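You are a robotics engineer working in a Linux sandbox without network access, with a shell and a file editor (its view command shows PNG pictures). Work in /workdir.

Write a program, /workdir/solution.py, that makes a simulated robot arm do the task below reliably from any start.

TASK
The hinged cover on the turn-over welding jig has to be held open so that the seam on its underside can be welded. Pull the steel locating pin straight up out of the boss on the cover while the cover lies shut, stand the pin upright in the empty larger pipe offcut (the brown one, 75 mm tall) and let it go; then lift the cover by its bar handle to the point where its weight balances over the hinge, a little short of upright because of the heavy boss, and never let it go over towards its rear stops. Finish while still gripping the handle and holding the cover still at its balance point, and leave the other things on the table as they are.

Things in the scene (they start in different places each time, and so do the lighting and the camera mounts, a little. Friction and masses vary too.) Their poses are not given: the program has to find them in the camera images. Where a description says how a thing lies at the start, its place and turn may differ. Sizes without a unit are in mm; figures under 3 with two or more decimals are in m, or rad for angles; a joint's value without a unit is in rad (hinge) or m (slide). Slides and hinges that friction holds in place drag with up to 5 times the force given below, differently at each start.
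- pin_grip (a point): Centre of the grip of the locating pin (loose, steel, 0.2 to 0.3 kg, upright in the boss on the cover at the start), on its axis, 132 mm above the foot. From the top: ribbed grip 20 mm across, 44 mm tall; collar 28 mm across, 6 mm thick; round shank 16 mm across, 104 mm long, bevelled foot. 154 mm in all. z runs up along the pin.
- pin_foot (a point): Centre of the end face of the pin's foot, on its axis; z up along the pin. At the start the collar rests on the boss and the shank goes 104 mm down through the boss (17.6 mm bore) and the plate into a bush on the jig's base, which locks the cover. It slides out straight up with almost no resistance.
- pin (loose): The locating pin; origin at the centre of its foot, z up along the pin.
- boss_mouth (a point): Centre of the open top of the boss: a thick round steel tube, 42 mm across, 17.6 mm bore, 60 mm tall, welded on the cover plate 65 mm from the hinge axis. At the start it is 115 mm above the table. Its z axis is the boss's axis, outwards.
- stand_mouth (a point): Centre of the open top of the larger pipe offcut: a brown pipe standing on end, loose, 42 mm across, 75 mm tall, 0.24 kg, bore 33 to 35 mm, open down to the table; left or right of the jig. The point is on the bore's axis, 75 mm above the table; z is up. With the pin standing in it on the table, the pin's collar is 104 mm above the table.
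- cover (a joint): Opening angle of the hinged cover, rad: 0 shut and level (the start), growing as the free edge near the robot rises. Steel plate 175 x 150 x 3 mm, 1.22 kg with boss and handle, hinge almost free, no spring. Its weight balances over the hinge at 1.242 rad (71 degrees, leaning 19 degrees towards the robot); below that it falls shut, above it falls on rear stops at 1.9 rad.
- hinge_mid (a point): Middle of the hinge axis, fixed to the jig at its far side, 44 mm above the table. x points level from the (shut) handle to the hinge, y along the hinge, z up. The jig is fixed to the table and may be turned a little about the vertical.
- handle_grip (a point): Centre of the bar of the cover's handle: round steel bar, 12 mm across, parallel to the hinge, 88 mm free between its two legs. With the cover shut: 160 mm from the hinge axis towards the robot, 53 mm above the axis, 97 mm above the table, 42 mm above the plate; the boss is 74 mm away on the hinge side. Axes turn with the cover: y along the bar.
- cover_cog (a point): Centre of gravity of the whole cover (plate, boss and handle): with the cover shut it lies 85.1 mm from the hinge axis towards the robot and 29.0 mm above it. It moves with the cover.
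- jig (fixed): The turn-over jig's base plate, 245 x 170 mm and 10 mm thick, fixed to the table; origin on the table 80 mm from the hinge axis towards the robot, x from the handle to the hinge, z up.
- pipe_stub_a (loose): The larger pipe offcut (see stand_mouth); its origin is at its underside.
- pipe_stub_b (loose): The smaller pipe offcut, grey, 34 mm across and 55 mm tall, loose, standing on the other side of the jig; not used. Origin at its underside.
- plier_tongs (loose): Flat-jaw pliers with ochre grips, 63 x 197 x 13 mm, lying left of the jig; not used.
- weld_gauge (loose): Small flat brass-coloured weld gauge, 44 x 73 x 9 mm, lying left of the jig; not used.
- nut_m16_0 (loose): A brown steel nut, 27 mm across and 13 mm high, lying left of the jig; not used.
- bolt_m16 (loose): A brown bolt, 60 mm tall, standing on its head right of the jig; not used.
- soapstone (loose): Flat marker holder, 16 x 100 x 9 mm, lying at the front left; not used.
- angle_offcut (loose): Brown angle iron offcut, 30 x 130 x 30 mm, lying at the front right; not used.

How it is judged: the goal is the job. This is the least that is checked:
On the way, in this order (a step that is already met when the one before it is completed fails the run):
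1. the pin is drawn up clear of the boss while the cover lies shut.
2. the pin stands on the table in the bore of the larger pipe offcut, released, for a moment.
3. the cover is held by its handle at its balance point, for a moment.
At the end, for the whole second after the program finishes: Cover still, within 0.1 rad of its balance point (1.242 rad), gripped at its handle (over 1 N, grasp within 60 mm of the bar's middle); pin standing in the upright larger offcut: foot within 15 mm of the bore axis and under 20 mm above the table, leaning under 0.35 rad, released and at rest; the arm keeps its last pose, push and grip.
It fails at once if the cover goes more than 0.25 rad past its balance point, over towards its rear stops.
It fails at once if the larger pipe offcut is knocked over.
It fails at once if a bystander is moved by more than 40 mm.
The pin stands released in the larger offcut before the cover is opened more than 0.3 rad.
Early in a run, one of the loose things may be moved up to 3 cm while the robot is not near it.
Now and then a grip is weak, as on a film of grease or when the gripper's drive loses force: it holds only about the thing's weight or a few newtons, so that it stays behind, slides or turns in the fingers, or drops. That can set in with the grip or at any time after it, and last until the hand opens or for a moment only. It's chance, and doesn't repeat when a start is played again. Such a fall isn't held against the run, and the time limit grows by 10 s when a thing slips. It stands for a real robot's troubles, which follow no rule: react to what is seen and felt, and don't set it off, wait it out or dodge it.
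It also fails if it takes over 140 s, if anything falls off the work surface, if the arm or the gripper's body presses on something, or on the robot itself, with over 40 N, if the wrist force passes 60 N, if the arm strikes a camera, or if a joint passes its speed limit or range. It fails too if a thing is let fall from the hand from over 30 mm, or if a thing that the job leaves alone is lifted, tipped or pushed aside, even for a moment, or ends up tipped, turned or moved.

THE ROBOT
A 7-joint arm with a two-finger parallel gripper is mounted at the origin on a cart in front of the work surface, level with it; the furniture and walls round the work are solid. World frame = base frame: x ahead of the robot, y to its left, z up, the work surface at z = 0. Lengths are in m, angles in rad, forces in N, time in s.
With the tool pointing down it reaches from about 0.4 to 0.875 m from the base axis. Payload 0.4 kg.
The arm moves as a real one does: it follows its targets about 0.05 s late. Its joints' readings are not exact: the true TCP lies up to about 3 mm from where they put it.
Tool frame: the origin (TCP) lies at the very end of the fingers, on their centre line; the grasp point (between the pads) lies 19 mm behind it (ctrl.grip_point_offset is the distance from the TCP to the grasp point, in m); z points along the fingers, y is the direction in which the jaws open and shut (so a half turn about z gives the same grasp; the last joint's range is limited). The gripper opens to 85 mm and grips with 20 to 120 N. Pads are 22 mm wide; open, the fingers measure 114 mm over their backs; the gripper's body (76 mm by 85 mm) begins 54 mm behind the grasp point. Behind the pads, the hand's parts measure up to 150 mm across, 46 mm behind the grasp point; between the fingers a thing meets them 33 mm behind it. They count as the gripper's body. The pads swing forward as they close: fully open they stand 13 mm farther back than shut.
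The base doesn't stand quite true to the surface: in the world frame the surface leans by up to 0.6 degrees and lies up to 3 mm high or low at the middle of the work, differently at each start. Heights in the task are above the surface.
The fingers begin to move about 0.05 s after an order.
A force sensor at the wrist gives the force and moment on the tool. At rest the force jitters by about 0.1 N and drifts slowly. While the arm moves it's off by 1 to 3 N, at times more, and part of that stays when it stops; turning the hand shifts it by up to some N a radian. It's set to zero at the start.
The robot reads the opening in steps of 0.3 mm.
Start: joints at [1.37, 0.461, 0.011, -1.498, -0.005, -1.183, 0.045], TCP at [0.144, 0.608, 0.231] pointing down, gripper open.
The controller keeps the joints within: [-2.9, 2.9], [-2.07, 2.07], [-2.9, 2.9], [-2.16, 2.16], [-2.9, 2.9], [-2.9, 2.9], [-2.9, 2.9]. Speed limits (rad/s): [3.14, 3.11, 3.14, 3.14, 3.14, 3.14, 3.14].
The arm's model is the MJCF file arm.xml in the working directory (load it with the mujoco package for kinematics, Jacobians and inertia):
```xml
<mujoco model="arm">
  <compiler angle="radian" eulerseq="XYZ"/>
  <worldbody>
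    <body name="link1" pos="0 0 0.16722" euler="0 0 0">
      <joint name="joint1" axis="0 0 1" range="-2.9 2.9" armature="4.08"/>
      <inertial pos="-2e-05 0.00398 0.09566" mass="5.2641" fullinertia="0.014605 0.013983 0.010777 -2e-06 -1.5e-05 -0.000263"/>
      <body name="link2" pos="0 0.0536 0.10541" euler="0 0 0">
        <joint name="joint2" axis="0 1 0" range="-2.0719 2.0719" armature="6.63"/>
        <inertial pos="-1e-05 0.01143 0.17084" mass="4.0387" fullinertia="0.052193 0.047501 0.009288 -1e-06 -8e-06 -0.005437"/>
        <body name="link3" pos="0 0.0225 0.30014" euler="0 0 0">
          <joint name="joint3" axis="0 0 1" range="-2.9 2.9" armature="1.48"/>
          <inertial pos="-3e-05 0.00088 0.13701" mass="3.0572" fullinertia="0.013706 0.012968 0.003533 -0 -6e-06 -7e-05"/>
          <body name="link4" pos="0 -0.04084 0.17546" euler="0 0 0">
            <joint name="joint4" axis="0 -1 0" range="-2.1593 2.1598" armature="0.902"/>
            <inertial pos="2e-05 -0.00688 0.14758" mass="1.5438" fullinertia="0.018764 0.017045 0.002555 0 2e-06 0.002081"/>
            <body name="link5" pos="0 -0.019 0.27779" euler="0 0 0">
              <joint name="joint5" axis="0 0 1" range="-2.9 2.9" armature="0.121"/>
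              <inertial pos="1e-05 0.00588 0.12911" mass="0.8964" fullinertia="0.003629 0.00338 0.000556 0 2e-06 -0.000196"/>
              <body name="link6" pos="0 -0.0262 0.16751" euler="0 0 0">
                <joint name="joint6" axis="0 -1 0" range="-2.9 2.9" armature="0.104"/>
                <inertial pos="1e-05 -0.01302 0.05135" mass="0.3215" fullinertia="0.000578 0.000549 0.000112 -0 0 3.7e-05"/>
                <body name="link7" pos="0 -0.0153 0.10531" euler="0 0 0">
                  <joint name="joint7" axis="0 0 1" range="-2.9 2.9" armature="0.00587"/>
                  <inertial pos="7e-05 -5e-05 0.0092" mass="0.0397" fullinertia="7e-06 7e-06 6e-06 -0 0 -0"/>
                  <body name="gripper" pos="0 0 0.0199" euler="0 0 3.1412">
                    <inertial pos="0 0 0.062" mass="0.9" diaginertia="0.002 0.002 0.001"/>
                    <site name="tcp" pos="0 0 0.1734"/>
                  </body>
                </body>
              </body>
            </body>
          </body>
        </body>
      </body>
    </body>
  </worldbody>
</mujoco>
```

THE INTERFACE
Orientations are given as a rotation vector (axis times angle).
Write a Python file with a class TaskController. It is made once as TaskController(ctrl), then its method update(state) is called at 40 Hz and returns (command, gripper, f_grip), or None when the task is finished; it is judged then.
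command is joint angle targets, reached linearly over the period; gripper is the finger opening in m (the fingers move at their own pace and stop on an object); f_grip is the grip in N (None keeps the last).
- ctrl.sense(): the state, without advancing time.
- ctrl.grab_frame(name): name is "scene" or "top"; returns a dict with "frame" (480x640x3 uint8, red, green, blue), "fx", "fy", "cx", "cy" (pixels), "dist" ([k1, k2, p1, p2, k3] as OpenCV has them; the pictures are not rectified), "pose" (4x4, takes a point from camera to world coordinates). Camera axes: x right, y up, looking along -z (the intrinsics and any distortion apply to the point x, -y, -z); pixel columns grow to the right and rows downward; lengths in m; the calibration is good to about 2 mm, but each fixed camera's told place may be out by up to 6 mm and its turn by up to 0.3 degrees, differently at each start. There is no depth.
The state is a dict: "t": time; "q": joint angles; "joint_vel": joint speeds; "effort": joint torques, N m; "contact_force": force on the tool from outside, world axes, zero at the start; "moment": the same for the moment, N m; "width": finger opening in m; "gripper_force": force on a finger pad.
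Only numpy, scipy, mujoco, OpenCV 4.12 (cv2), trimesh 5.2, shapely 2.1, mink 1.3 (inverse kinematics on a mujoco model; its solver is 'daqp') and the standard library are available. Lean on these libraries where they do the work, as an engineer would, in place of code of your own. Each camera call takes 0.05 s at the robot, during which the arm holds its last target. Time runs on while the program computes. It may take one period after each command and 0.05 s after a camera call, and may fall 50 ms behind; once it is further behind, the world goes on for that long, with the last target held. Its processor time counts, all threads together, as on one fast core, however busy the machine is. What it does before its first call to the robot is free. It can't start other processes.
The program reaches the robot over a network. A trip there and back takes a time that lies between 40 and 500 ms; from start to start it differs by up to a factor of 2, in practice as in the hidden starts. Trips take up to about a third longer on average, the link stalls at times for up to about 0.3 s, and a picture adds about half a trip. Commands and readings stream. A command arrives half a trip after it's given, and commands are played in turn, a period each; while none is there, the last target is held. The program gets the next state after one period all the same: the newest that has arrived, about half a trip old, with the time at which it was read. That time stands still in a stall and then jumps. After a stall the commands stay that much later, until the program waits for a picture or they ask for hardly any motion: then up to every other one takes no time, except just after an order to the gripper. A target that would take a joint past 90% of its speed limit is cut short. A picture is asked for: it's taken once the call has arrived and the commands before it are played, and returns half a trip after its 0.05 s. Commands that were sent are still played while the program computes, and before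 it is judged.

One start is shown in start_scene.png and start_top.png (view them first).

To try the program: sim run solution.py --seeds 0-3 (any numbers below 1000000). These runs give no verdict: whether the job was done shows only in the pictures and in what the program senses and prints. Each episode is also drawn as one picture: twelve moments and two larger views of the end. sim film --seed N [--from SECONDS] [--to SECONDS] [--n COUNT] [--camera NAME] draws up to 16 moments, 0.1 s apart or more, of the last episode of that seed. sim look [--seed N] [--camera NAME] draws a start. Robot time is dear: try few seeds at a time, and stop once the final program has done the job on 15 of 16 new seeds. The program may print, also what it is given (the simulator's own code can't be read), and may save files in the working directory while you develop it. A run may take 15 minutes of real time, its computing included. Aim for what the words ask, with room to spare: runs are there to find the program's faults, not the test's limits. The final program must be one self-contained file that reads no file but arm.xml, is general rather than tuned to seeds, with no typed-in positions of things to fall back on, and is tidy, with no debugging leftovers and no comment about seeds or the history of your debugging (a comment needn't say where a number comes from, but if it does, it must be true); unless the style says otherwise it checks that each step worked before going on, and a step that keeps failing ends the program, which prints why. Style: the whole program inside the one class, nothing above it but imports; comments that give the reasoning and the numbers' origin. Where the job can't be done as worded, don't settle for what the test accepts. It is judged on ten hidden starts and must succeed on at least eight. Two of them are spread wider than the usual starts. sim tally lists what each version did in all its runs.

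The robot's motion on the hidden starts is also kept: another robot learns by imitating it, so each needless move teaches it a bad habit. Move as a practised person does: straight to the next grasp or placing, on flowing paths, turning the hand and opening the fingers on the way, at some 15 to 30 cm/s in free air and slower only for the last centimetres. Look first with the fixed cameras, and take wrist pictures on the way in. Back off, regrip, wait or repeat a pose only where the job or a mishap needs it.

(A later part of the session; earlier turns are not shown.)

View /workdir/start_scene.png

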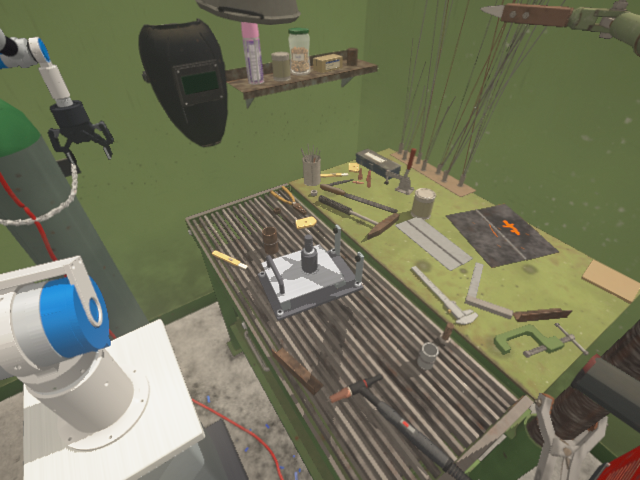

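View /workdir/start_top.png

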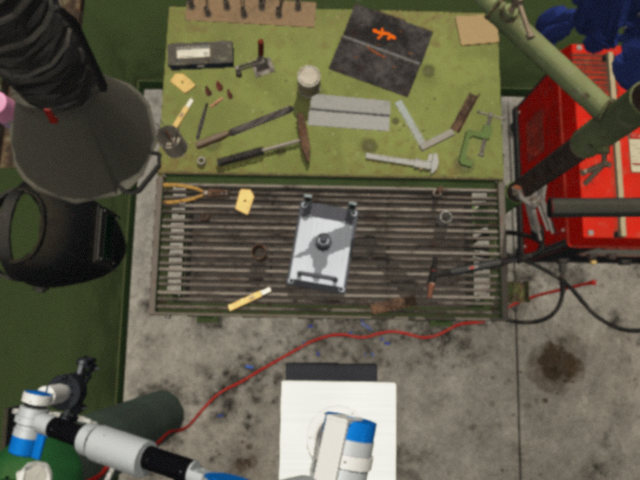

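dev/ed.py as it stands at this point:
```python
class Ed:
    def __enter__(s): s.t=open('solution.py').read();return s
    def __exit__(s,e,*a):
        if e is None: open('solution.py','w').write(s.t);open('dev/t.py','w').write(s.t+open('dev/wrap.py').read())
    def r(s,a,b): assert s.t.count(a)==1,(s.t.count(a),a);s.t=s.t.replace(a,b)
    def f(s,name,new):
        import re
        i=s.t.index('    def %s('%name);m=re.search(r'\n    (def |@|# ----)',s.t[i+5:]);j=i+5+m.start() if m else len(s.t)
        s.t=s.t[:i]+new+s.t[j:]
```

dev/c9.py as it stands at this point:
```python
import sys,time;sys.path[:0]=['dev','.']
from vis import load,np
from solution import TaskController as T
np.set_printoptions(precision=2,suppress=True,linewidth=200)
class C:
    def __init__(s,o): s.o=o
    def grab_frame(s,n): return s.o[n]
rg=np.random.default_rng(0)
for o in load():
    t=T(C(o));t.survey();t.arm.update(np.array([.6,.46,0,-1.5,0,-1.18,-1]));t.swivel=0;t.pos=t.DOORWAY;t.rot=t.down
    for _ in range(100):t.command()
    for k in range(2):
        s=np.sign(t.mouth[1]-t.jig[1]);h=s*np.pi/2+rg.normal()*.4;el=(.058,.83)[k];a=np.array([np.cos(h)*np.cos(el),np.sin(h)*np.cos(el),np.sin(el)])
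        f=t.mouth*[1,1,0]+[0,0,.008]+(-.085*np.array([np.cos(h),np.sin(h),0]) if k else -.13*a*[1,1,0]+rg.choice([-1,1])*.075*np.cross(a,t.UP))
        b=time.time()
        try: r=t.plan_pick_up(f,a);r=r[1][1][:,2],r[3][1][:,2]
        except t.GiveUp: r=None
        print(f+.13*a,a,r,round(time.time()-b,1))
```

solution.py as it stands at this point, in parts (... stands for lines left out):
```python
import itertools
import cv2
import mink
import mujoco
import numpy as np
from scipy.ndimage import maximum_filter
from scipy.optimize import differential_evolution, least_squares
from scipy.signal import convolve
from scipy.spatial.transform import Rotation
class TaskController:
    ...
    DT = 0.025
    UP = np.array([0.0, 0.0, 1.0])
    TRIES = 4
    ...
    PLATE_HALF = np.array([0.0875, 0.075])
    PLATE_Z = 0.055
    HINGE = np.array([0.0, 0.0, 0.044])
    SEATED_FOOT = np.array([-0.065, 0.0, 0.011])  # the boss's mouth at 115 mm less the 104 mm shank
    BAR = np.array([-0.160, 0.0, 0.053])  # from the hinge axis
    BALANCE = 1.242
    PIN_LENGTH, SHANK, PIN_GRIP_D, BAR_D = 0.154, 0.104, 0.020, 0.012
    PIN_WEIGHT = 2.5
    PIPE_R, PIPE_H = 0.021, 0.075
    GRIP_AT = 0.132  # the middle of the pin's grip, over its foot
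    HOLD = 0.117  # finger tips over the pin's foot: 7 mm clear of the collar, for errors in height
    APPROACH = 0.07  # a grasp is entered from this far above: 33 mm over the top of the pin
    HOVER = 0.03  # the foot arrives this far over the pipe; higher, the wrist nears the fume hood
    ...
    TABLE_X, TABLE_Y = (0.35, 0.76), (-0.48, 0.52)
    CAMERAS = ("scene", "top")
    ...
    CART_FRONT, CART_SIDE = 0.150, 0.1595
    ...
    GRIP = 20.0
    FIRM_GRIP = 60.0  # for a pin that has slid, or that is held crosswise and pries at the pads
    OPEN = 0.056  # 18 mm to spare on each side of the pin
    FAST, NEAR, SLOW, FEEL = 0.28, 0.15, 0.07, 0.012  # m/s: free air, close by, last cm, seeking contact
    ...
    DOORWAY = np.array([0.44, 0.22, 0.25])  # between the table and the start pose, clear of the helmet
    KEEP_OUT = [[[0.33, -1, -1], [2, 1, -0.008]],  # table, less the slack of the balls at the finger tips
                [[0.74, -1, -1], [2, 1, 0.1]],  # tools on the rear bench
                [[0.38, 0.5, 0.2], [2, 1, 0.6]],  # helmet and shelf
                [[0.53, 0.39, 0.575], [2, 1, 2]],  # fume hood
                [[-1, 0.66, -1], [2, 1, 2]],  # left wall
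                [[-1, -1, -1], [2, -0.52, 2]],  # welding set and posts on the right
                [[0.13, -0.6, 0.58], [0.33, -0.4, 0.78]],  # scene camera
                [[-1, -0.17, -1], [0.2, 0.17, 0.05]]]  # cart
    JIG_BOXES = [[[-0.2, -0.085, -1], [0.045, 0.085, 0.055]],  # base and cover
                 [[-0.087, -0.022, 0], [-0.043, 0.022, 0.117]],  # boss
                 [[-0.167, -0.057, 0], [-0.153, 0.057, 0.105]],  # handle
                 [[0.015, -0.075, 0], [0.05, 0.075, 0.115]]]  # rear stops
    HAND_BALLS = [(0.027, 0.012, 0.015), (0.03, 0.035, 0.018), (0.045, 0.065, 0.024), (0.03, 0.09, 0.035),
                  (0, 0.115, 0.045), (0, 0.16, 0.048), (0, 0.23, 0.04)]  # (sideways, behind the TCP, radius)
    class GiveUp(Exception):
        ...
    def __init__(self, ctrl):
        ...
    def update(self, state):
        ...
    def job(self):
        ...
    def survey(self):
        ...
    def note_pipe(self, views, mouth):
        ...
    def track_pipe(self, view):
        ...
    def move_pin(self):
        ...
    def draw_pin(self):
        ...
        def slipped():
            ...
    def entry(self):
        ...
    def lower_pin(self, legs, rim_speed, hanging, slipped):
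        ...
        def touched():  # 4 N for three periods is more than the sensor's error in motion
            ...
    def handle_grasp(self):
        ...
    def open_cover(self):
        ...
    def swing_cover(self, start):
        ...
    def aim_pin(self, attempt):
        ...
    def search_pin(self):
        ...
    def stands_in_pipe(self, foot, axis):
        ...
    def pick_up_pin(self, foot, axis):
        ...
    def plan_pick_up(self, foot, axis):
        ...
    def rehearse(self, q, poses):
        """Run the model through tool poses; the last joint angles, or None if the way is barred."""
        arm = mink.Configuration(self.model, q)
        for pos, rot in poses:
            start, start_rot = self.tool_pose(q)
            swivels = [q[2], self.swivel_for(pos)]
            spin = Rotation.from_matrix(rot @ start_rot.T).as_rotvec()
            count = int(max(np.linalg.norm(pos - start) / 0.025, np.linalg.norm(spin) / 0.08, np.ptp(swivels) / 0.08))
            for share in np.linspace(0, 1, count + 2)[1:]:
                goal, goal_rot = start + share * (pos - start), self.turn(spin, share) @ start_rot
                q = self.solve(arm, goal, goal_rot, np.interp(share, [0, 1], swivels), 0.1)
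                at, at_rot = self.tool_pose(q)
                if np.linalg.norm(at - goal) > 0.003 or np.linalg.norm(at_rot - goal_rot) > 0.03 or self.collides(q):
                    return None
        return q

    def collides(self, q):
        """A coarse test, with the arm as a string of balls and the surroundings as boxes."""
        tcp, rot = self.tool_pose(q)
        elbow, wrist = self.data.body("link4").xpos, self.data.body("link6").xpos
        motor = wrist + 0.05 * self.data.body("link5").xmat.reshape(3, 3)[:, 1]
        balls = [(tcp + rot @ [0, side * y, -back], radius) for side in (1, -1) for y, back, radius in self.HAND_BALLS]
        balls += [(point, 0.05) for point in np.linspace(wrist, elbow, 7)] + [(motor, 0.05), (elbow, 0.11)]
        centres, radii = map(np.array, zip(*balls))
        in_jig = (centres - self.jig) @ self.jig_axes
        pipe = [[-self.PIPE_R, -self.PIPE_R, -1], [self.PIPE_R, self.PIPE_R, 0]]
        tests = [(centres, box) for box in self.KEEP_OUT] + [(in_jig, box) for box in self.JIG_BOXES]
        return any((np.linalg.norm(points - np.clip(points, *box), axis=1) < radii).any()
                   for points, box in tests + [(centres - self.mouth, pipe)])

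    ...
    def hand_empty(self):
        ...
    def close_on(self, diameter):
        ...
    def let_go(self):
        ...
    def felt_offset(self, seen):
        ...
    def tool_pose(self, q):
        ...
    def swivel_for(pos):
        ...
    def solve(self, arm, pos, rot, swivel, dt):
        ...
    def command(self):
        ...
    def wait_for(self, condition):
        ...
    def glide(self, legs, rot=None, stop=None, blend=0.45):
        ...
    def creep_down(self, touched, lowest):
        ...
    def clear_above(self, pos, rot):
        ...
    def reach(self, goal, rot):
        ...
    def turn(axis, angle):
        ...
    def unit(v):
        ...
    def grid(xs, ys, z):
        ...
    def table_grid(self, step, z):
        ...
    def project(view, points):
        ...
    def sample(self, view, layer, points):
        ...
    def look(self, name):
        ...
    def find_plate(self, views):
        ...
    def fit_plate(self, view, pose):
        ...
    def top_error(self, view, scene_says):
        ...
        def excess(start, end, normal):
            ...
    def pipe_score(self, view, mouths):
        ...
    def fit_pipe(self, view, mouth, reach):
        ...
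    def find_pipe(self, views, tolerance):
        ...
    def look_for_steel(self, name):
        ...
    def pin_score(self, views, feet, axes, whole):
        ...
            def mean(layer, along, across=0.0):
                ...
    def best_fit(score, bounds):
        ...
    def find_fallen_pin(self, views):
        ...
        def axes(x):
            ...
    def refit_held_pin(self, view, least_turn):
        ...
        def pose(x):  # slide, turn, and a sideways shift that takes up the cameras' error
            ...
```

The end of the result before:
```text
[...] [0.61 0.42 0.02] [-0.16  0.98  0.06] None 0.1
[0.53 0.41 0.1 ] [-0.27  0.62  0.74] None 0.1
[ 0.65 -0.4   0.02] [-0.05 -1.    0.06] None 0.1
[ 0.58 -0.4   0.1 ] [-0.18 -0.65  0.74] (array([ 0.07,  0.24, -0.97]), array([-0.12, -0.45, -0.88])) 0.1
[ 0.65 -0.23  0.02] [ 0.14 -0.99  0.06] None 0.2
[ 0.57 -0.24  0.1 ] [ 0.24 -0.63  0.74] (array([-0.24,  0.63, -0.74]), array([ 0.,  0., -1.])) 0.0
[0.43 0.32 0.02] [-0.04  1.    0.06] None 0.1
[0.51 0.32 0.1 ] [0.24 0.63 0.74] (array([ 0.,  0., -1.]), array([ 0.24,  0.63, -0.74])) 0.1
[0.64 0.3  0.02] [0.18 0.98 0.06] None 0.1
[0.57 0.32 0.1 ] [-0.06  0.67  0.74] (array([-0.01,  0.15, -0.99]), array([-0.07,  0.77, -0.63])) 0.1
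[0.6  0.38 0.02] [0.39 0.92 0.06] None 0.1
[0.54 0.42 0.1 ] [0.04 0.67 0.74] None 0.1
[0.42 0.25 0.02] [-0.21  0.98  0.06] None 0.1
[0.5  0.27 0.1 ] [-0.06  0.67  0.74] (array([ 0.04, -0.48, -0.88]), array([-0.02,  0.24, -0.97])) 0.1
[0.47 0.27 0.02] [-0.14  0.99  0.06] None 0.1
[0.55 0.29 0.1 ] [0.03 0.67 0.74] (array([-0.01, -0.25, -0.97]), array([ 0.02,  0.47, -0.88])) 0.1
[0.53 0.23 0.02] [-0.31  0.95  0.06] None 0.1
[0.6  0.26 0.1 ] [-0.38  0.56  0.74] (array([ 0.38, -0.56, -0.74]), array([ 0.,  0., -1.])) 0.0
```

```bash
cd /workdir; sed -i 's/-.13\*a\*\[1,1,0\]+rg.choice(\[-1,1\])\*.075/-.21*a*[1,1,0]+rg.choice([-1,1])*.02/; s/for k in range(2)/for k in range(1)/' dev/c9.py; python dev/c9.py;  cat dev/t.py dev/drop.py > dev/td.py; sim run dev/td.py --seeds 29-32 | grep -v printed
```

```text
[0.56 0.15 0.02] [-0.05  1.    0.06] None 0.1
[ 0.55 -0.25  0.02] [ 0.25 -0.97  0.06] (array([-0.06,  0.24, -0.97]), array([ 0.24, -0.92, -0.3 ])) 0.1
[ 0.63 -0.28  0.02] [ 0.04 -1.    0.06] (array([-0.01,  0.25, -0.97]), array([ 0.04, -0.95, -0.3 ])) 0.1
[ 0.6  -0.22  0.02] [ 0.14 -0.99  0.06] (array([-0.04,  0.24, -0.97]), array([ 0.14, -0.94, -0.3 ])) 0.1
[ 0.53 -0.23  0.02] [ 0.5  -0.87  0.06] (array([-0.12,  0.21, -0.97]), array([-0.  , -0.95, -0.3 ])) 0.1
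[0.5  0.16 0.02] [0.28 0.96 0.06] (array([-0.07, -0.24, -0.97]), array([ 0.26,  0.92, -0.3 ])) 0.1
[ 0.67 -0.25  0.02] [-0.48 -0.87  0.06] (array([ 0.12,  0.22, -0.97]), array([-0.46, -0.83, -0.3 ])) 0.1
[0.56 0.33 0.02] [-0.02  1.    0.06] (array([ 0.  , -0.25, -0.97]), array([-0.02,  0.95, -0.3 ])) 0.1
[ 0.63 -0.34  0.02] [-0.8  -0.6   0.06] (array([ 0.2 ,  0.15, -0.97]), array([-0.76, -0.57, -0.3 ])) 0.1
[ 0.63 -0.18  0.02] [-0.48 -0.88  0.06] (array([ 0.12,  0.22, -0.97]), array([-0.46, -0.84, -0.3 ])) 0.1
[0.46 0.25 0.02] [0.29 0.96 0.06] (array([-0.07, -0.24, -0.97]), array([ 0.28,  0.91, -0.3 ])) 0.2
[0.58 0.24 0.02] [0.13 0.99 0.06] (array([-0.03, -0.25, -0.97]), array([ 0.12,  0.95, -0.3 ])) 0.1
[0.53 0.33 0.02] [-0.16  0.98  0.06] (array([ 0.04, -0.24, -0.97]), array([-0.16,  0.94, -0.3 ])) 0.1
[0.47 0.19 0.02] [0.05 1.   0.06] (array([-0.01, -0.25, -0.97]), array([ 0.05,  0.95, -0.3 ])) 0.1
[0.57 0.21 0.02] [-0.52  0.85  0.06] (array([ 0.,  0., -1.]), array([-0.88,  0.48, -0.06])) 0.2
[0.63 0.18 0.02] [-0.14  0.99  0.06] (array([ 0.03, -0.24, -0.97]), array([-0.13,  0.94, -0.3 ])) 0.1
seed 29: ran (19.27 s, 1.12 s of it while the program computed)
  peaks (forces smoothed over 0.04 s; joint_speed as a share of its limit): {'wrist_N': 9.8, 'joint_speed': 0.22}
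    id 7792974399
    jig [637.2  28.4   0. ] -0.115 cam [3. 0. 0.] mouth [471.4 296.3  74.4] bias [ 0.5 -0.5  0. ]
    5.0 track True [-10.5  27.5   0. ] 0.55
    6.0 felt [ 0.5 -0.1  0. ] F [ 0.7 -0.   3.9] w 19.3 g 23
    DROP at 0.27
    The pin is not in the fingers; looking for it.
    fallen (array([524.5, 150.4,  20.1]), array([-31.4,  94.9,  -2.3])) mouth [462.1 323.9  74.6]
    Stopped: the pin fell where the arm can't pick it up and stand it upright
    Fmax/s [0, 0, 1, 1, 1, 4, 10, 9, 2, 0, 2, 1, 3, 0, 0, 1, 1]
    end angle -0.320 [-1.4 -0.  -0.7] w 55.9 g 0.0
seed 30: ran (21.19 s, 1.17 s of it while the program computed)
  peaks (forces smoothed over 0.04 s; joint_speed as a share of its limit): {'wrist_N': 8.53, 'joint_speed': 0.23}
    id 7792784379
    jig [605.2 -24.4   0. ] 0.046 cam [5.  3.8 0. ] mouth [ 605.7 -371.9   74.7] bias [-1.  0.  0.]
    5.2 track True [17.5 12.   0. ] 0.60
    6.2 felt [3.2 0.1 0. ] F [5.8 0.9 4. ] w 19.3 g 23
    DROP at 0.31
    The pin is not in the fingers; looking for it.
    fallen (array([ 579. , -166.8,    7.3]), array([ 34.8, -93.6,   5.8])) mouth [ 622.9 -360.    74.3]
    Stopped: the pin fell where the arm can't pick it up and stand it upright
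    Fmax/s [0, 0, 4, 3, 1, 1, 7, 8, 3, 1, 2, 1, 1, 3, 1, 0, 0, 1, 3]
    end angle -0.320 [ 1.8 -3.1  0.6] w 55.9 g 0.0
seed 31: ran (44.88 s, 0.68 s of it while the program computed)
  peaks (forces smoothed over 0.04 s; joint_speed as a share of its limit): {'wrist_N': 18.03, 'joint_speed': 0.34}
    id 7793043947
    jig [667.  -53.8   0. ] -0.014 cam [-7.2 -3.2  0. ] mouth [524.1 293.7  75.8] bias [0.5 1.  0. ]
    5.2 track True [-15.5   7.    0. ] 0.66
    6.1 felt [-1.5  0.  -0. ] F [-4.5  2.1 11. ] w 19.3 g 23
    DROP at 0.26
    The pin is not in the fingers; looking for it.
    fallen (array([565.8,  99. ,  16.7]), array([-12.5,  99.1,   3.9])) mouth [508.3 300.6  75.4]
    29.1 track True [0.5 0.5 0. ] 0.44
    29.1 refit [0. 0. 0.] handz [-0.1  1.  -0.3]
    33.5 letgo dz 14.6 [-2.2 -2.2 14.9]
    40.2 felt [-2.  0. -0.] F [-3.3  0.3  8.6] w 11.2 g 25
    Done: the pin stands in the pipe and the cover is held at its balance point.
    Fmax/s [0, 1, 3, 1, 1, 1, 12, 8, 2, 0, 3, 1, 3, 0, 2, 3, 1, 1, 1, 1, 1, 1, 1, 3, 3, 3, 3, 3, 3, 2, 3, 3, 3, 18, 1, 1, 1, 1, 1, 1, 12, 14, 11, 6]
    end angle 1.241 [-2.2  6.3  0.3] w 11.2 g 22.5
seed 32: ran (21.37 s, 1.14 s of it while the program computed)
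  peaks (forces smoothed over 0.04 s; joint_speed as a share of its limit): {'wrist_N': 7.3, 'joint_speed': 0.22}
    id 7792889687
    jig [617.4 -41.9   0. ] -0.09 cam [ -1.5 -12.    0. ] mouth [ 593.2 -311.3   76.1] bias [1.  0.5 0. ]
    5.4 track True [24.5  9.   0. ] 0.56
    6.5 felt [ 0.2 -0.   0. ] F [-0.1 -0.1  4. ] w 19.3 g 23
    DROP at 0.86
    The pin is not in the fingers; looking for it.
    fallen (array([ 580.2, -136.3,    8.6]), array([ 25.6, -96.5,   5.8])) mouth [ 618.1 -320.6   75.6]
    Stopped: the pin fell where the arm can't pick it up and stand it upright
    Fmax/s [0, 0, 1, 2, 3, 1, 4, 8, 4, 2, 1, 2, 1, 2, 1, 0, 0, 3, 3]
    end angle -0.320 [-0.8  1.4 -0.7] w 55.9 g 0.0
seed 29 drawn, picture: /workdir/pics/film_43_29.png
seed 30 drawn, picture: /workdir/pics/film_43_30.png
seed 31 drawn, picture: /workdir/pics/film_43_31.png
seed 32 drawn, picture: /workdir/pics/film_43_32.png
4 run
```

```bash
cd /workdir; cat > dev/c10.py <<'E'
import sys,glob,pickle,time,collections;sys.path[:0]=['dev','.']
import numpy as np
src=open('solution.py').read().replace('''self.collides(q):
                    return None''','''self.collides(q):
                    self.why.append((len(poses),[p is pos for p,_ in poses].index(True),round(share,1),self.hit if self.collides(q) else 'ik',rot[:,2],q))
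                    return None''').replace("        return any((np.l","        self.hit=[(i,np.flatnonzero(np.linalg.norm(p-np.clip(p,*b),axis=1)<radii)) for i,(p,b) in enumerate(tests+[(centres-self.mouth,pipe)]) if (np.linalg.norm(p-np.clip(p,*b),axis=1)<radii).any()]\n        return any((np.l")
exec(src);T=TaskController
np.set_printoptions(precision=1,suppress=True,linewidth=200)
class C:
    def grab_frame(s,n): return s.f[n]
for k in sys.argv[2:]:
    d=pickle.load(open('data/run_%s.pkl'%k,'rb'));F=d['fr'];c=C();t=T(c);c.f={f['name']:f for f in F[:2]};t.survey();t.why=[]
    c.f={f['name']:f for f in F[2:] if f['pos'][1]>.55};V=[t.look_for_steel(n) for n in t.CAMERAS];t.mouth=d['mouth'];r=t.find_fallen_pin(V)
    t.arm.update(np.array([.6,.46,0,-1.5,0,-1.18,-1]));t.swivel=0;t.pos=t.DOORWAY;t.rot=t.down
    for _ in range(100):t.command()
    try: p=t.plan_pick_up(*r);print(k,'ok',p[1][1][:,2],p[3][1][:,2])
    except t.GiveUp:
        print(k,'no')
        if sys.argv[1]=='v':
            for w in t.why[:34]:print(*w)
E
python dev/c10.py v 7792974399 7792784379
```

View /workdir/pics/film_43_31.png

```text
7792974399 no
3 0 0.9 [(2, array([14, 21]))] [ 0.2 -0.6 -0.7] [ 0.9  0.5 -0.  -1.7 -0.7 -1.3  2.3]
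3 0 0.8 [(2, array([21]))] [ 0.2 -0.6 -0.7] [ 0.8  0.5 -0.  -1.7 -0.5 -1.3 -0.8]
3 1 0.9 [(12, array([2, 3]))] [ 0.2 -0.5 -0.9] [ 0.8  0.7 -0.  -1.8 -0.5 -1.   2.4]
3 1 0.9 [(12, array([ 9, 10]))] [ 0.2 -0.5 -0.9] [ 0.8  0.7 -0.  -1.8 -0.5 -1.  -0.7]
3 1 1.0 [(12, array([ 3,  4, 10, 11]))] [ 0.1 -0.2 -1. ] [ 0.7  0.7 -0.  -1.8 -0.3 -0.8  2.2]
3 1 1.0 [(12, array([ 3,  4, 10, 11]))] [ 0.1 -0.2 -1. ] [ 0.7  0.7 -0.  -1.8 -0.3 -0.8 -0.9]
4 1 0.8 [(9, array([14]))] [-0.3  0.9  0. ] [ 0.   0.9  0.1 -1.7  1.3 -1.7  0.5]
4 1 1.0 [(10, array([21]))] [0.2 1.  0. ] [-0.   0.9  0.1 -2.1  1.8 -1.5  0.1]
4 1 1.0 [(11, array([14]))] [-0.7  0.7  0. ] [ 0.2  1.1  0.  -1.3  1.1 -2.   0.6]
4 0 0.6 ik [0.7 0.7 0. ] [ 0.5  0.3 -0.4 -2.1  1.7 -0.8  0.7]
4 1 1.0 [(1, array([14]))] [-1.   0.2  0. ] [ 0.4  1.3  0.  -1.   0.8 -2.3  0.6]
4 0 0.5 ik [0.9 0.3 0. ] [ 0.7  0.2 -0.3 -2.1  1.3 -0.3  1.1]
4 0 1.0 [(2, array([21]))] [-0.9 -0.3  0. ] [ 0.5  1.2  0.  -0.8  0.5 -2.6  0.5]
4 0 0.4 ik [ 1.  -0.2  0. ] [ 1.2  0.3 -0.6 -2.1  0.5 -0.1  2.1]
4 0 0.6 [(2, array([21]))] [-0.7 -0.7  0. ] [ 0.5  1.   0.  -0.9  0.2 -2.3  0.7]
4 0 0.3 ik [ 0.7 -0.7  0. ] [ 1.1  0.2 -0.5 -2.1 -0.4 -0.3  2.9]
4 0 0.4 [(2, array([21]))] [-0.2 -1.   0. ] [ 0.6  0.9  0.  -1.1  0.1 -2.   1. ]
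4 0 0.2 ik [ 0.3 -0.9  0. ] [ 1.1  0.3 -0.4 -2.  -0.4 -0.5  2.9]
4 1 0.8 [(9, array([14]))] [-0.3  0.9  0. ] [ 0.   0.9  0.1 -1.7  1.3 -1.7 -2.7]
4 1 1.0 [(10, array([21]))] [0.2 1.  0. ] [ 0.3  1.  -0.3 -2.   2.  -1.8 -2.9]
4 1 1.0 [(11, array([14]))] [-0.7  0.7  0. ] [ 0.2  1.1  0.  -1.3  1.1 -2.  -2.5]
4 0 0.6 ik [0.7 0.7 0. ] [ 0.5  0.3 -0.4 -2.1  1.7 -0.8 -2.5]
4 1 1.0 [(1, array([14]))] [-1.   0.2  0. ] [ 0.4  1.3  0.  -1.   0.8 -2.3 -2.5]
4 0 0.5 ik [0.9 0.3 0. ] [ 0.7  0.2 -0.3 -2.1  1.3 -0.3 -2. ]
4 0 1.0 [(2, array([21]))] [-0.9 -0.3  0. ] [ 0.5  1.2  0.  -0.8  0.5 -2.6 -2.6]
4 0 0.4 ik [ 1.  -0.2  0. ] [ 1.2  0.3 -0.6 -2.1  0.5 -0.1 -1.1]
4 0 0.6 [(2, array([21]))] [-0.7 -0.7  0. ] [ 0.5  1.   0.  -0.9  0.2 -2.3 -2.5]
4 0 0.3 ik [ 0.7 -0.7  0. ] [ 1.1  0.2 -0.5 -2.1 -0.5 -0.3 -0.1]
4 0 0.4 [(2, array([21]))] [-0.2 -1.   0. ] [ 0.6  0.9  0.  -1.1  0.1 -2.  -2.2]
4 0 0.3 ik [ 0.3 -0.9  0. ] [ 1.2  0.3 -0.4 -2.1 -0.9 -0.4  0.4]
4 1 0.4 [(9, array([14]))] [-0.3  0.9  0.2] [ 0.   0.9  0.1 -1.7  1.4 -1.8  0.5]
4 1 0.6 [(10, array([21]))] [0.2 1.  0.2] [ 0.   0.9  0.1 -2.1  1.8 -1.7  0.2]
4 1 0.6 [(11, array([14]))] [-0.7  0.7  0.2] [ 0.2  1.1  0.  -1.3  1.2 -2.1  0.7]
4 0 0.6 ik [0.7 0.7 0.2] [ 0.4  0.4 -0.4 -2.1  1.7 -1.   0.6]
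7792784379 no
3 1 0.9 [(12, array([ 4,  9, 10, 11]))] [-0.2  0.6 -0.7] [-0.6  1.2  0.  -0.8  0.4 -1.8 -2.6]
3 1 0.9 [(12, array([ 2,  3,  4, 11]))] [-0.2  0.6 -0.7] [-0.6  1.2  0.  -0.8  0.4 -1.8  0.6]
3 1 0.9 [(12, array([9]))] [-0.2  0.4 -0.9] [-0.5  1.   0.  -1.   0.3 -1.5 -2.5]
3 1 0.9 [(12, array([2]))] [-0.2  0.4 -0.9] [-0.5  1.   0.  -1.   0.3 -1.5  0.6]
3 1 1.0 [(12, array([10]))] [-0.1  0.2 -1. ] [-0.5  0.9  0.  -1.3  0.2 -1.1 -2.5]
3 1 1.0 [(12, array([3]))] [-0.1  0.2 -1. ] [-0.5  0.9  0.  -1.3  0.2 -1.1  0.7]
4 1 1.0 [(10, array([21]))] [ 0.3 -0.9 -0.1] [-0.2  0.9  0.  -2.  -2.1 -1.4 -0.2]
4 1 0.6 [(11, array([21]))] [-0.2 -1.  -0.1] [-0.1  1.  -0.  -1.6 -1.5 -1.5 -0.6]
4 0 0.6 ik [ 0.8 -0.6 -0.1] [-0.   0.5 -0.4 -1.9 -1.3 -0.2 -1.3]
4 1 0.6 [(1, array([21]))] [-0.6 -0.8 -0.1] [-0.2  1.2 -0.  -1.  -1.2 -1.9 -0.8]
4 3 0.0 ik [-0. -0. -1.] [-0.4  0.6 -0.3 -2.1 -0.5  1.2 -2.8]
4 0 1.0 ik [-0.9 -0.3 -0.1] [-0.3  1.6  0.  -0.1 -1.4 -2.5 -1.3]
4 0 0.6 ik [ 0.9  0.3 -0.1] [-1.6  0.4  1.2 -2.1 -0.4 -0.  -2.9]
4 0 0.7 ik [-1.   0.2 -0.1] [-0.3  1.5  0.  -0.1 -0.9 -2.5 -1.4]
4 0 0.3 ik [ 0.6  0.8 -0.1] [-0.8  0.4  0.4 -1.7  0.1 -0.6 -2.9]
4 0 0.5 ik [-0.8  0.6 -0.1] [-0.3  1.4  0.  -0.1 -0.5 -2.5 -1.3]
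4 0 0.2 ik [ 0.2  1.  -0.1] [-0.8  0.4  0.3 -1.6  0.1 -0.8 -2.9]
4 0 0.2 ik [-0.3  0.9 -0.1] [-0.8  0.5  0.4 -1.5  0.1 -1.  -2.9]
4 1 1.0 [(10, array([21]))] [ 0.3 -0.9 -0.1] [-0.3  0.9  0.1 -2.  -2.2 -1.4  2.9]
4 1 0.6 [(11, array([21]))] [-0.2 -1.  -0.1] [-0.1  1.  -0.  -1.6 -1.5 -1.5  2.6]
4 0 0.6 ik [ 0.8 -0.6 -0.1] [-0.   0.5 -0.4 -1.9 -1.3 -0.2  1.8]
4 1 0.6 [(1, array([21]))] [-0.6 -0.8 -0.1] [-0.2  1.2 -0.  -1.  -1.2 -1.9  2.3]
4 3 0.3 ik [-0. -0. -1.] [-0.4  0.5 -0.5 -2.1 -1.2  1.1  0.3]
4 0 1.0 ik [-0.9 -0.3 -0.1] [-0.3  1.6  0.  -0.1 -1.4 -2.5  1.8]
4 0 0.6 ik [ 0.9  0.3 -0.1] [-1.2  0.3  0.7 -1.9  1.1 -0.3 -1.2]
4 0 0.7 ik [-1.   0.2 -0.1] [-0.3  1.5  0.  -0.1 -0.9 -2.5  1.8]
4 0 0.7 [(5, array([21]))] [ 0.6  0.8 -0.1] [-0.9  0.6  0.  -1.6  1.4 -1.2 -1.8]
4 0 0.5 ik [-0.8  0.6 -0.1] [-0.3  1.4  0.  -0.1 -0.5 -2.5  1.8]
4 0 0.5 [(5, array([14, 21]))] [ 0.2  1.  -0.1] [-0.8  0.6  0.  -1.5  1.1 -1.2 -1.3]
4 0 0.4 [(5, array([14]))] [-0.3  0.9 -0.1] [-0.8  0.7  0.  -1.4  0.9 -1.3 -0.9]
4 1 0.6 [(10, array([21]))] [ 0.3 -0.9  0.1] [-0.2  0.9 -0.  -2.  -2.2 -1.5 -0.2]
4 1 0.2 [(11, array([21]))] [-0.2 -1.   0.1] [-0.1  1.  -0.  -1.6 -1.6 -1.7 -0.6]
4 0 0.5 ik [ 0.8 -0.6  0.1] [ 0.   0.5 -0.4 -1.9 -1.5 -0.3 -1. ]
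4 1 0.2 [(1, array([21]))] [-0.6 -0.8  0.1] [-0.2  1.2 -0.  -1.  -1.3 -2.  -0.9]
```

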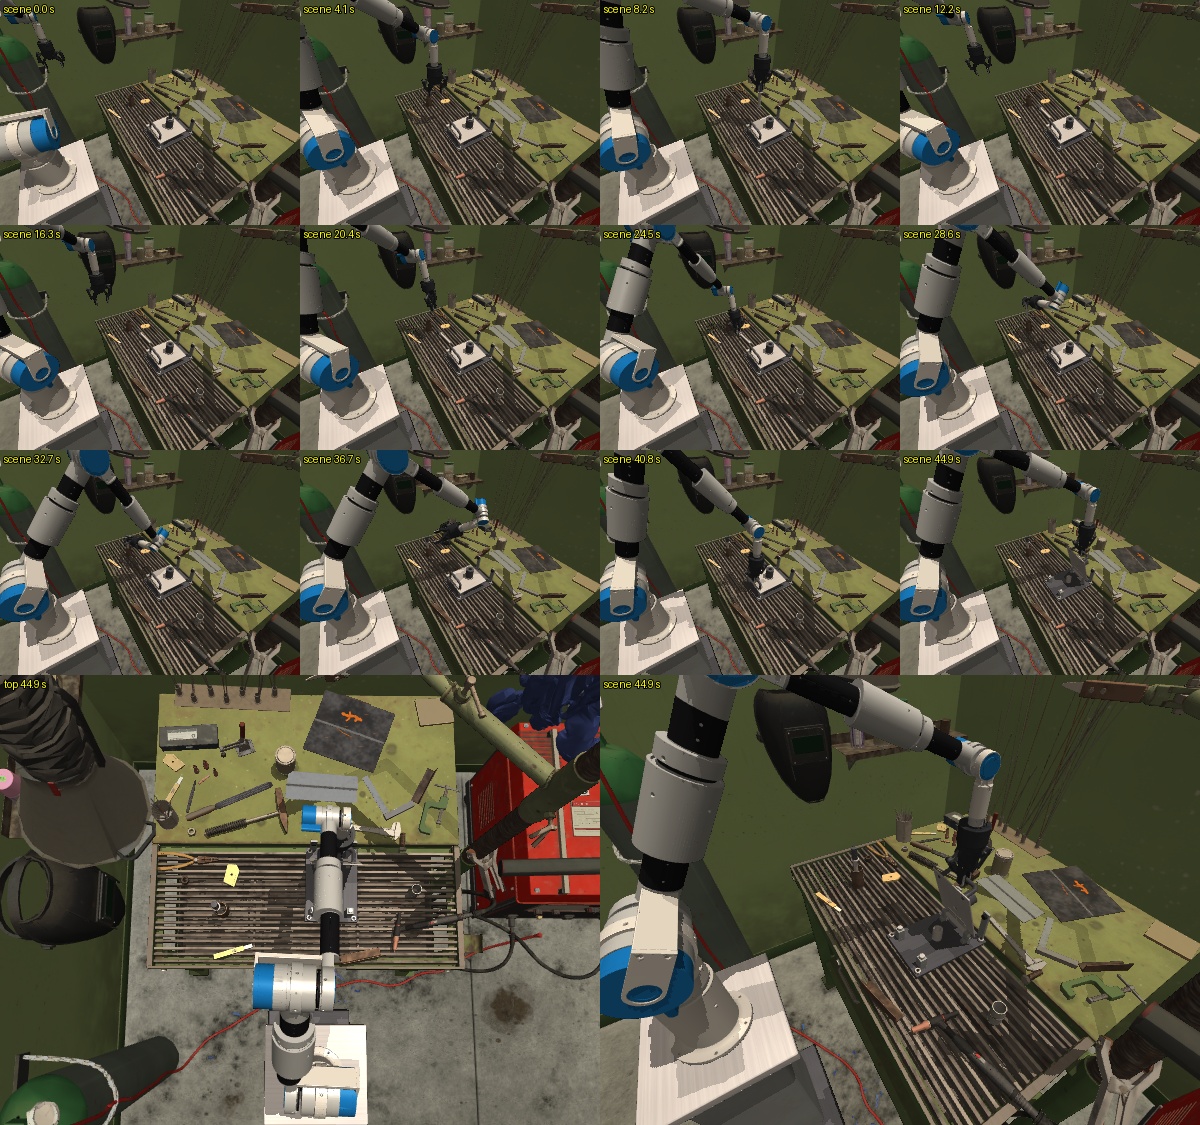

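```bash
cd /workdir; cat > dev/e1.py <<'E'
from ed import Ed
with Ed() as e:
    e.r("[-0.15, 0.0, 0.25, 0.5, 0.75]","[0.0, 0.08, 0.16, 0.25, 0.35, 0.5, 0.75]")
    e.r("np.arange(-5, 7) * np.pi / 6","np.radians(np.r_[-150:-60:30, -60:60:12, 60:181:30])")
    e.r('''        pipe = [[-self.PIPE_R, -self.PIPE_R, -1], [self.PIPE_R, self.PIPE_R, 0]]
''','''        by_pipe = np.c_[np.linalg.norm((centres - self.mouth)[:, :2], axis=1), centres[:, 2]]  # (radius, height)
''')
    e.r("(centres - self.mouth, pipe)","(by_pipe, [[0, -1], [self.PIPE_R, self.PIPE_H]])")
E
python dev/e1.py; python dev/c10.py q 7792974399 7792784379 7792889687 7530089415 7530089429 7530092965 7575498848 7580533699
cat > dev/drop2.py <<'E'

class TaskController(TaskController):
    _n=0;_m=0
    def command(s):
        q,o,g=super().command()
        if hasattr(s,'foot') and s._n<14 and (s._n or np.linalg.norm(s.pos-s.entry()+[0,0,.01])<.008):
            s._n+=1;o=.021
        if s._m<20 and (s._m or .009<s.state['width']<.013 and .11<s.pos[2]<.13 and abs(s.pos[1]-s.jig[1])<.06):
            s._m+=1;o=.03
        return q,o,g
E
cat dev/t.py dev/drop2.py > dev/td2.py; sim run dev/td2.py --seeds 34-35 | grep -v printed;cat dev/t.py dev/drop.py > dev/td.py; sim run dev/td.py --seeds 29-32 | grep -v printed
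```

```text
seed 34: stopped at 10.03 s: the force at the wrist passed 60 N (10.03 s, 0.07 s of it while the program computed)
  peaks (forces smoothed over 0.04 s; joint_speed as a share of its limit): {'wrist_N': 60.03, 'joint_speed': 0.23}
    id 8688465716
    jig [617.2  10.7   0. ] 0.079 cam [1.8 7.1 0. ] mouth [ 560.3 -263.4   75.9] bias [1.5 0.  0. ]
    5.0 track True [-18.    9.5   0. ] 0.52
    6.1 felt [0.7 0.1 0. ] F [1.2 0.4 4.9] w 19.3 g 23
seed 35: ran (27.1 s, 0.08 s of it while the program computed)
  peaks (forces smoothed over 0.04 s; joint_speed as a share of its limit): {'wrist_N': 50.53, 'joint_speed': 0.26}
    id 8688389663
    jig [598.9 117.8   0. ] 0.223 cam [ 2.2 -2.   0. ] mouth [ 546.2 -335.5   75.6] bias [1. 0. 0.]
    4.6 track True [20.5 -5.5  0. ] 0.53
    5.4 felt [0.2 0.  0. ] F [0.2 0.8 2.8] w 19.3 g 23
    The pin slipped and stayed in the boss; gripping it again.
    8.0 track True [ 0.5 -1.   0. ] 0.52
    8.8 felt [0.2 0.1 0. ] F [-0.4 -0.   2.3] w 19.3 g 23
    13.3 letgo dz 33.4 [ 1.3 -1.4 46.8]
    17.7 felt [-0.7 -0.2 -0. ] F [-3.1 -0.9 11.2] w 11.2 g 25
    The handle is not in the fingers; gripping it again.
    19.5 letgo dz 70.4 [-0.  -0.4  0. ]
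    22.6 felt [-0.3 -0.1 -0. ] F [ 0.7 -0.1  2.8] w 11.2 g 26
    Done: the pin stands in the pipe and the cover is held at its balance point.
    Fmax/s [0, 2, 2, 3, 1, 3, 5, 1, 3, 6, 3, 3, 29, 51, 3, 1, 2, 15, 14, 1, 3, 1, 3, 14, 10, 7]
    end angle 1.241 [-0.3 -7.4  0.5] w 11.2 g 23.4
seed 34 drawn, picture: /workdir/pics/film_45_34.png
seed 35 drawn, picture: /workdir/pics/film_45_35.png
2 run
seed 29: ran (44.93 s, 0.61 s of it while the program computed)
  peaks (forces smoothed over 0.04 s; joint_speed as a share of its limit): {'wrist_N': 17.97, 'joint_speed': 0.49}
    id 8807535079
    jig [637.2  28.4   0. ] -0.115 cam [3. 0. 0.] mouth [471.4 296.3  74.4] bias [ 0.5 -0.5  0. ]
    5.0 track True [-10.5  27.5   0. ] 0.55
    6.0 felt [ 0.5 -0.1  0. ] F [ 0.7 -0.   3.9] w 19.3 g 23
    DROP at 0.68
    The pin is not in the fingers; looking for it.
    fallen (array([429. , 199.3,   7.5]), array([-55.9,  82.7,   5.8])) mouth [460.4 332.9  74.6]
    29.3 track True [-0.5 -0.5  0. ] 0.61
    29.3 refit [-0. -0.  0.] handz [-0.4  0.6 -0.7]
    33.9 letgo dz 11.7 [-1.  -2.3 17.6]
    40.1 felt [ 1.6 -0.2  0. ] F [ 1.1 -0.7  4.2] w 11.2 g 27
    Done: the pin stands in the pipe and the cover is held at its balance point.
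    Fmax/s [0, 0, 1, 1, 1, 4, 10, 9, 2, 1, 1, 1, 3, 1, 0, 2, 3, 1, 1, 2, 1, 1, 1, 12, 2, 2, 2, 2, 2, 2, 2, 2, 2, 18, 18, 1, 1, 1, 1, 7, 13, 14, 16, 6]
    end angle 1.244 [-2.1 -0.8  6. ] w 11.2 g 25.6
seed 30: ran (21.43 s, 0.86 s of it while the program computed)
  peaks (forces smoothed over 0.04 s; joint_speed as a share of its limit): {'wrist_N': 8.51, 'joint_speed': 0.23}
    id 8807534776
    jig [605.2 -24.4   0. ] 0.046 cam [5.  3.8 0. ] mouth [ 605.7 -371.9   74.7] bias [-1.  0.  0.]
    5.2 track True [18.  11.5  0. ] 0.59
    6.2 felt [3.2 0.1 0. ] F [5.9 0.8 4. ] w 19.3 g 23
    DROP at 0.55
    The pin is not in the fingers; looking for it.
    fallen (array([ 609.4, -222.6,    6.9]), array([ 56.7, -82.2,   5.8])) mouth [ 624.6 -375.    74. ]
    Stopped: the pin fell where the arm can't pick it up and stand it upright
    Fmax/s [0, 0, 4, 3, 1, 1, 7, 8, 3, 1, 1, 1, 2, 2, 1, 1, 0, 1, 3, 1]
    end angle -0.320 [ 0.2  0.6 -1.2] w 55.9 g 0.0
seed 31: ran (42.04 s, 0.62 s of it while the program computed)
  peaks (forces smoothed over 0.04 s; joint_speed as a share of its limit): {'wrist_N': 15.03, 'joint_speed': 0.31}
    id 8807539951
    jig [667.  -53.8   0. ] -0.014 cam [-7.2 -3.2  0. ] mouth [524.1 293.7  75.8] bias [0.5 1.  0. ]
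    5.2 track True [-15.5   7.    0. ] 0.66
    6.1 felt [-1.5  0.  -0. ] F [-4.5  2.1 11. ] w 19.3 g 23
    DROP at 0.85
    The pin is not in the fingers; looking for it.
    fallen (array([457.8, 582.3,   8.8]), array([ 16.7, -98.4,   5.8])) mouth [503.7 320.2  75.8]
    27.8 track True [-0.5 -0.5  0. ] 0.53
    27.8 refit [0. 0. 0.] handz [ 0.7 -0.5 -0.5]
    32.5 letgo dz 9.8 [-1.3 -0.6  5.3]
    37.4 felt [-1.9  0.  -0. ] F [-3.1  0.6  8.4] w 11.2 g 25
    Done: the pin stands in the pipe and the cover is held at its balance point.
    Fmax/s [0, 1, 3, 1, 1, 1, 12, 8, 3, 2, 1, 1, 1, 1, 0, 3, 1, 0, 1, 1, 1, 2, 3, 3, 2, 3, 3, 2, 3, 2, 3, 3, 15, 11, 2, 1, 1, 9, 14, 12, 8]
    end angle 1.250 [-1.8  2.1  7. ] w 11.2 g 23.2
seed 32: ran (42.84 s, 0.53 s of it while the program computed)
  peaks (forces smoothed over 0.04 s; joint_speed as a share of its limit): {'wrist_N': 38.99, 'joint_speed': 0.31}
    id 8807539235
    jig [617.4 -41.9   0. ] -0.09 cam [ -1.5 -12.    0. ] mouth [ 593.2 -311.3   76.1] bias [1.  0.5 0. ]
    5.4 track True [24.5  9.   0. ] 0.56
    6.5 felt [ 0.2 -0.   0. ] F [-0.1 -0.1  4. ] w 19.3 g 23
    DROP at 0.54
    The pin is not in the fingers; looking for it.
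    fallen (array([ 598.1, -218.2,    7.3]), array([ 13.5, -63.8,  75.8])) mouth [ 620.9 -306.8   75.1]
    29.0 track True [-0.5  1.   0. ] 0.73
    29.0 refit [-0.   0.  -3.5] handz [ 0.  -0.2 -1. ]
    33.5 letgo dz 6.6 [-3.1  1.8 13.3]
    38.0 felt [ 0.4 -0.   0. ] F [-0.4 -0.3  3.5] w 11.2 g 25
    Done: the pin stands in the pipe and the cover is held at its balance point.
    Fmax/s [0, 0, 1, 2, 3, 1, 4, 8, 4, 1, 0, 2, 1, 1, 2, 1, 0, 3, 3, 1, 5, 4, 1, 1, 3, 3, 2, 2, 3, 2, 2, 2, 2, 13, 13, 2, 2, 3, 13, 34, 41]
    end angle 1.225 [-2.1 -5.1  6.1] w 11.2 g 24.9
seed 29 drawn, picture: /workdir/pics/film_49_29.png
seed 30 drawn, picture: /workdir/pics/film_49_30.png
seed 31 drawn, picture: /workdir/pics/film_49_31.png
seed 32 drawn, picture: /workdir/pics/film_49_32.png
4 run
Traceback (most recent call last):
  File "/workdir/dev/c10.py", line 16, in <module>
    try: p=t.plan_pick_up(*r);print(k,'ok',p[1][1][:,2],p[3][1][:,2])
           ~~~~~~~~~~~~~~^^^^
  File "<string>", line 360, in plan_pick_up
  File "<string>", line 383, in rehearse
  File "<string>", line 399, in collides
NameError: name 'pipe' is not defined
```

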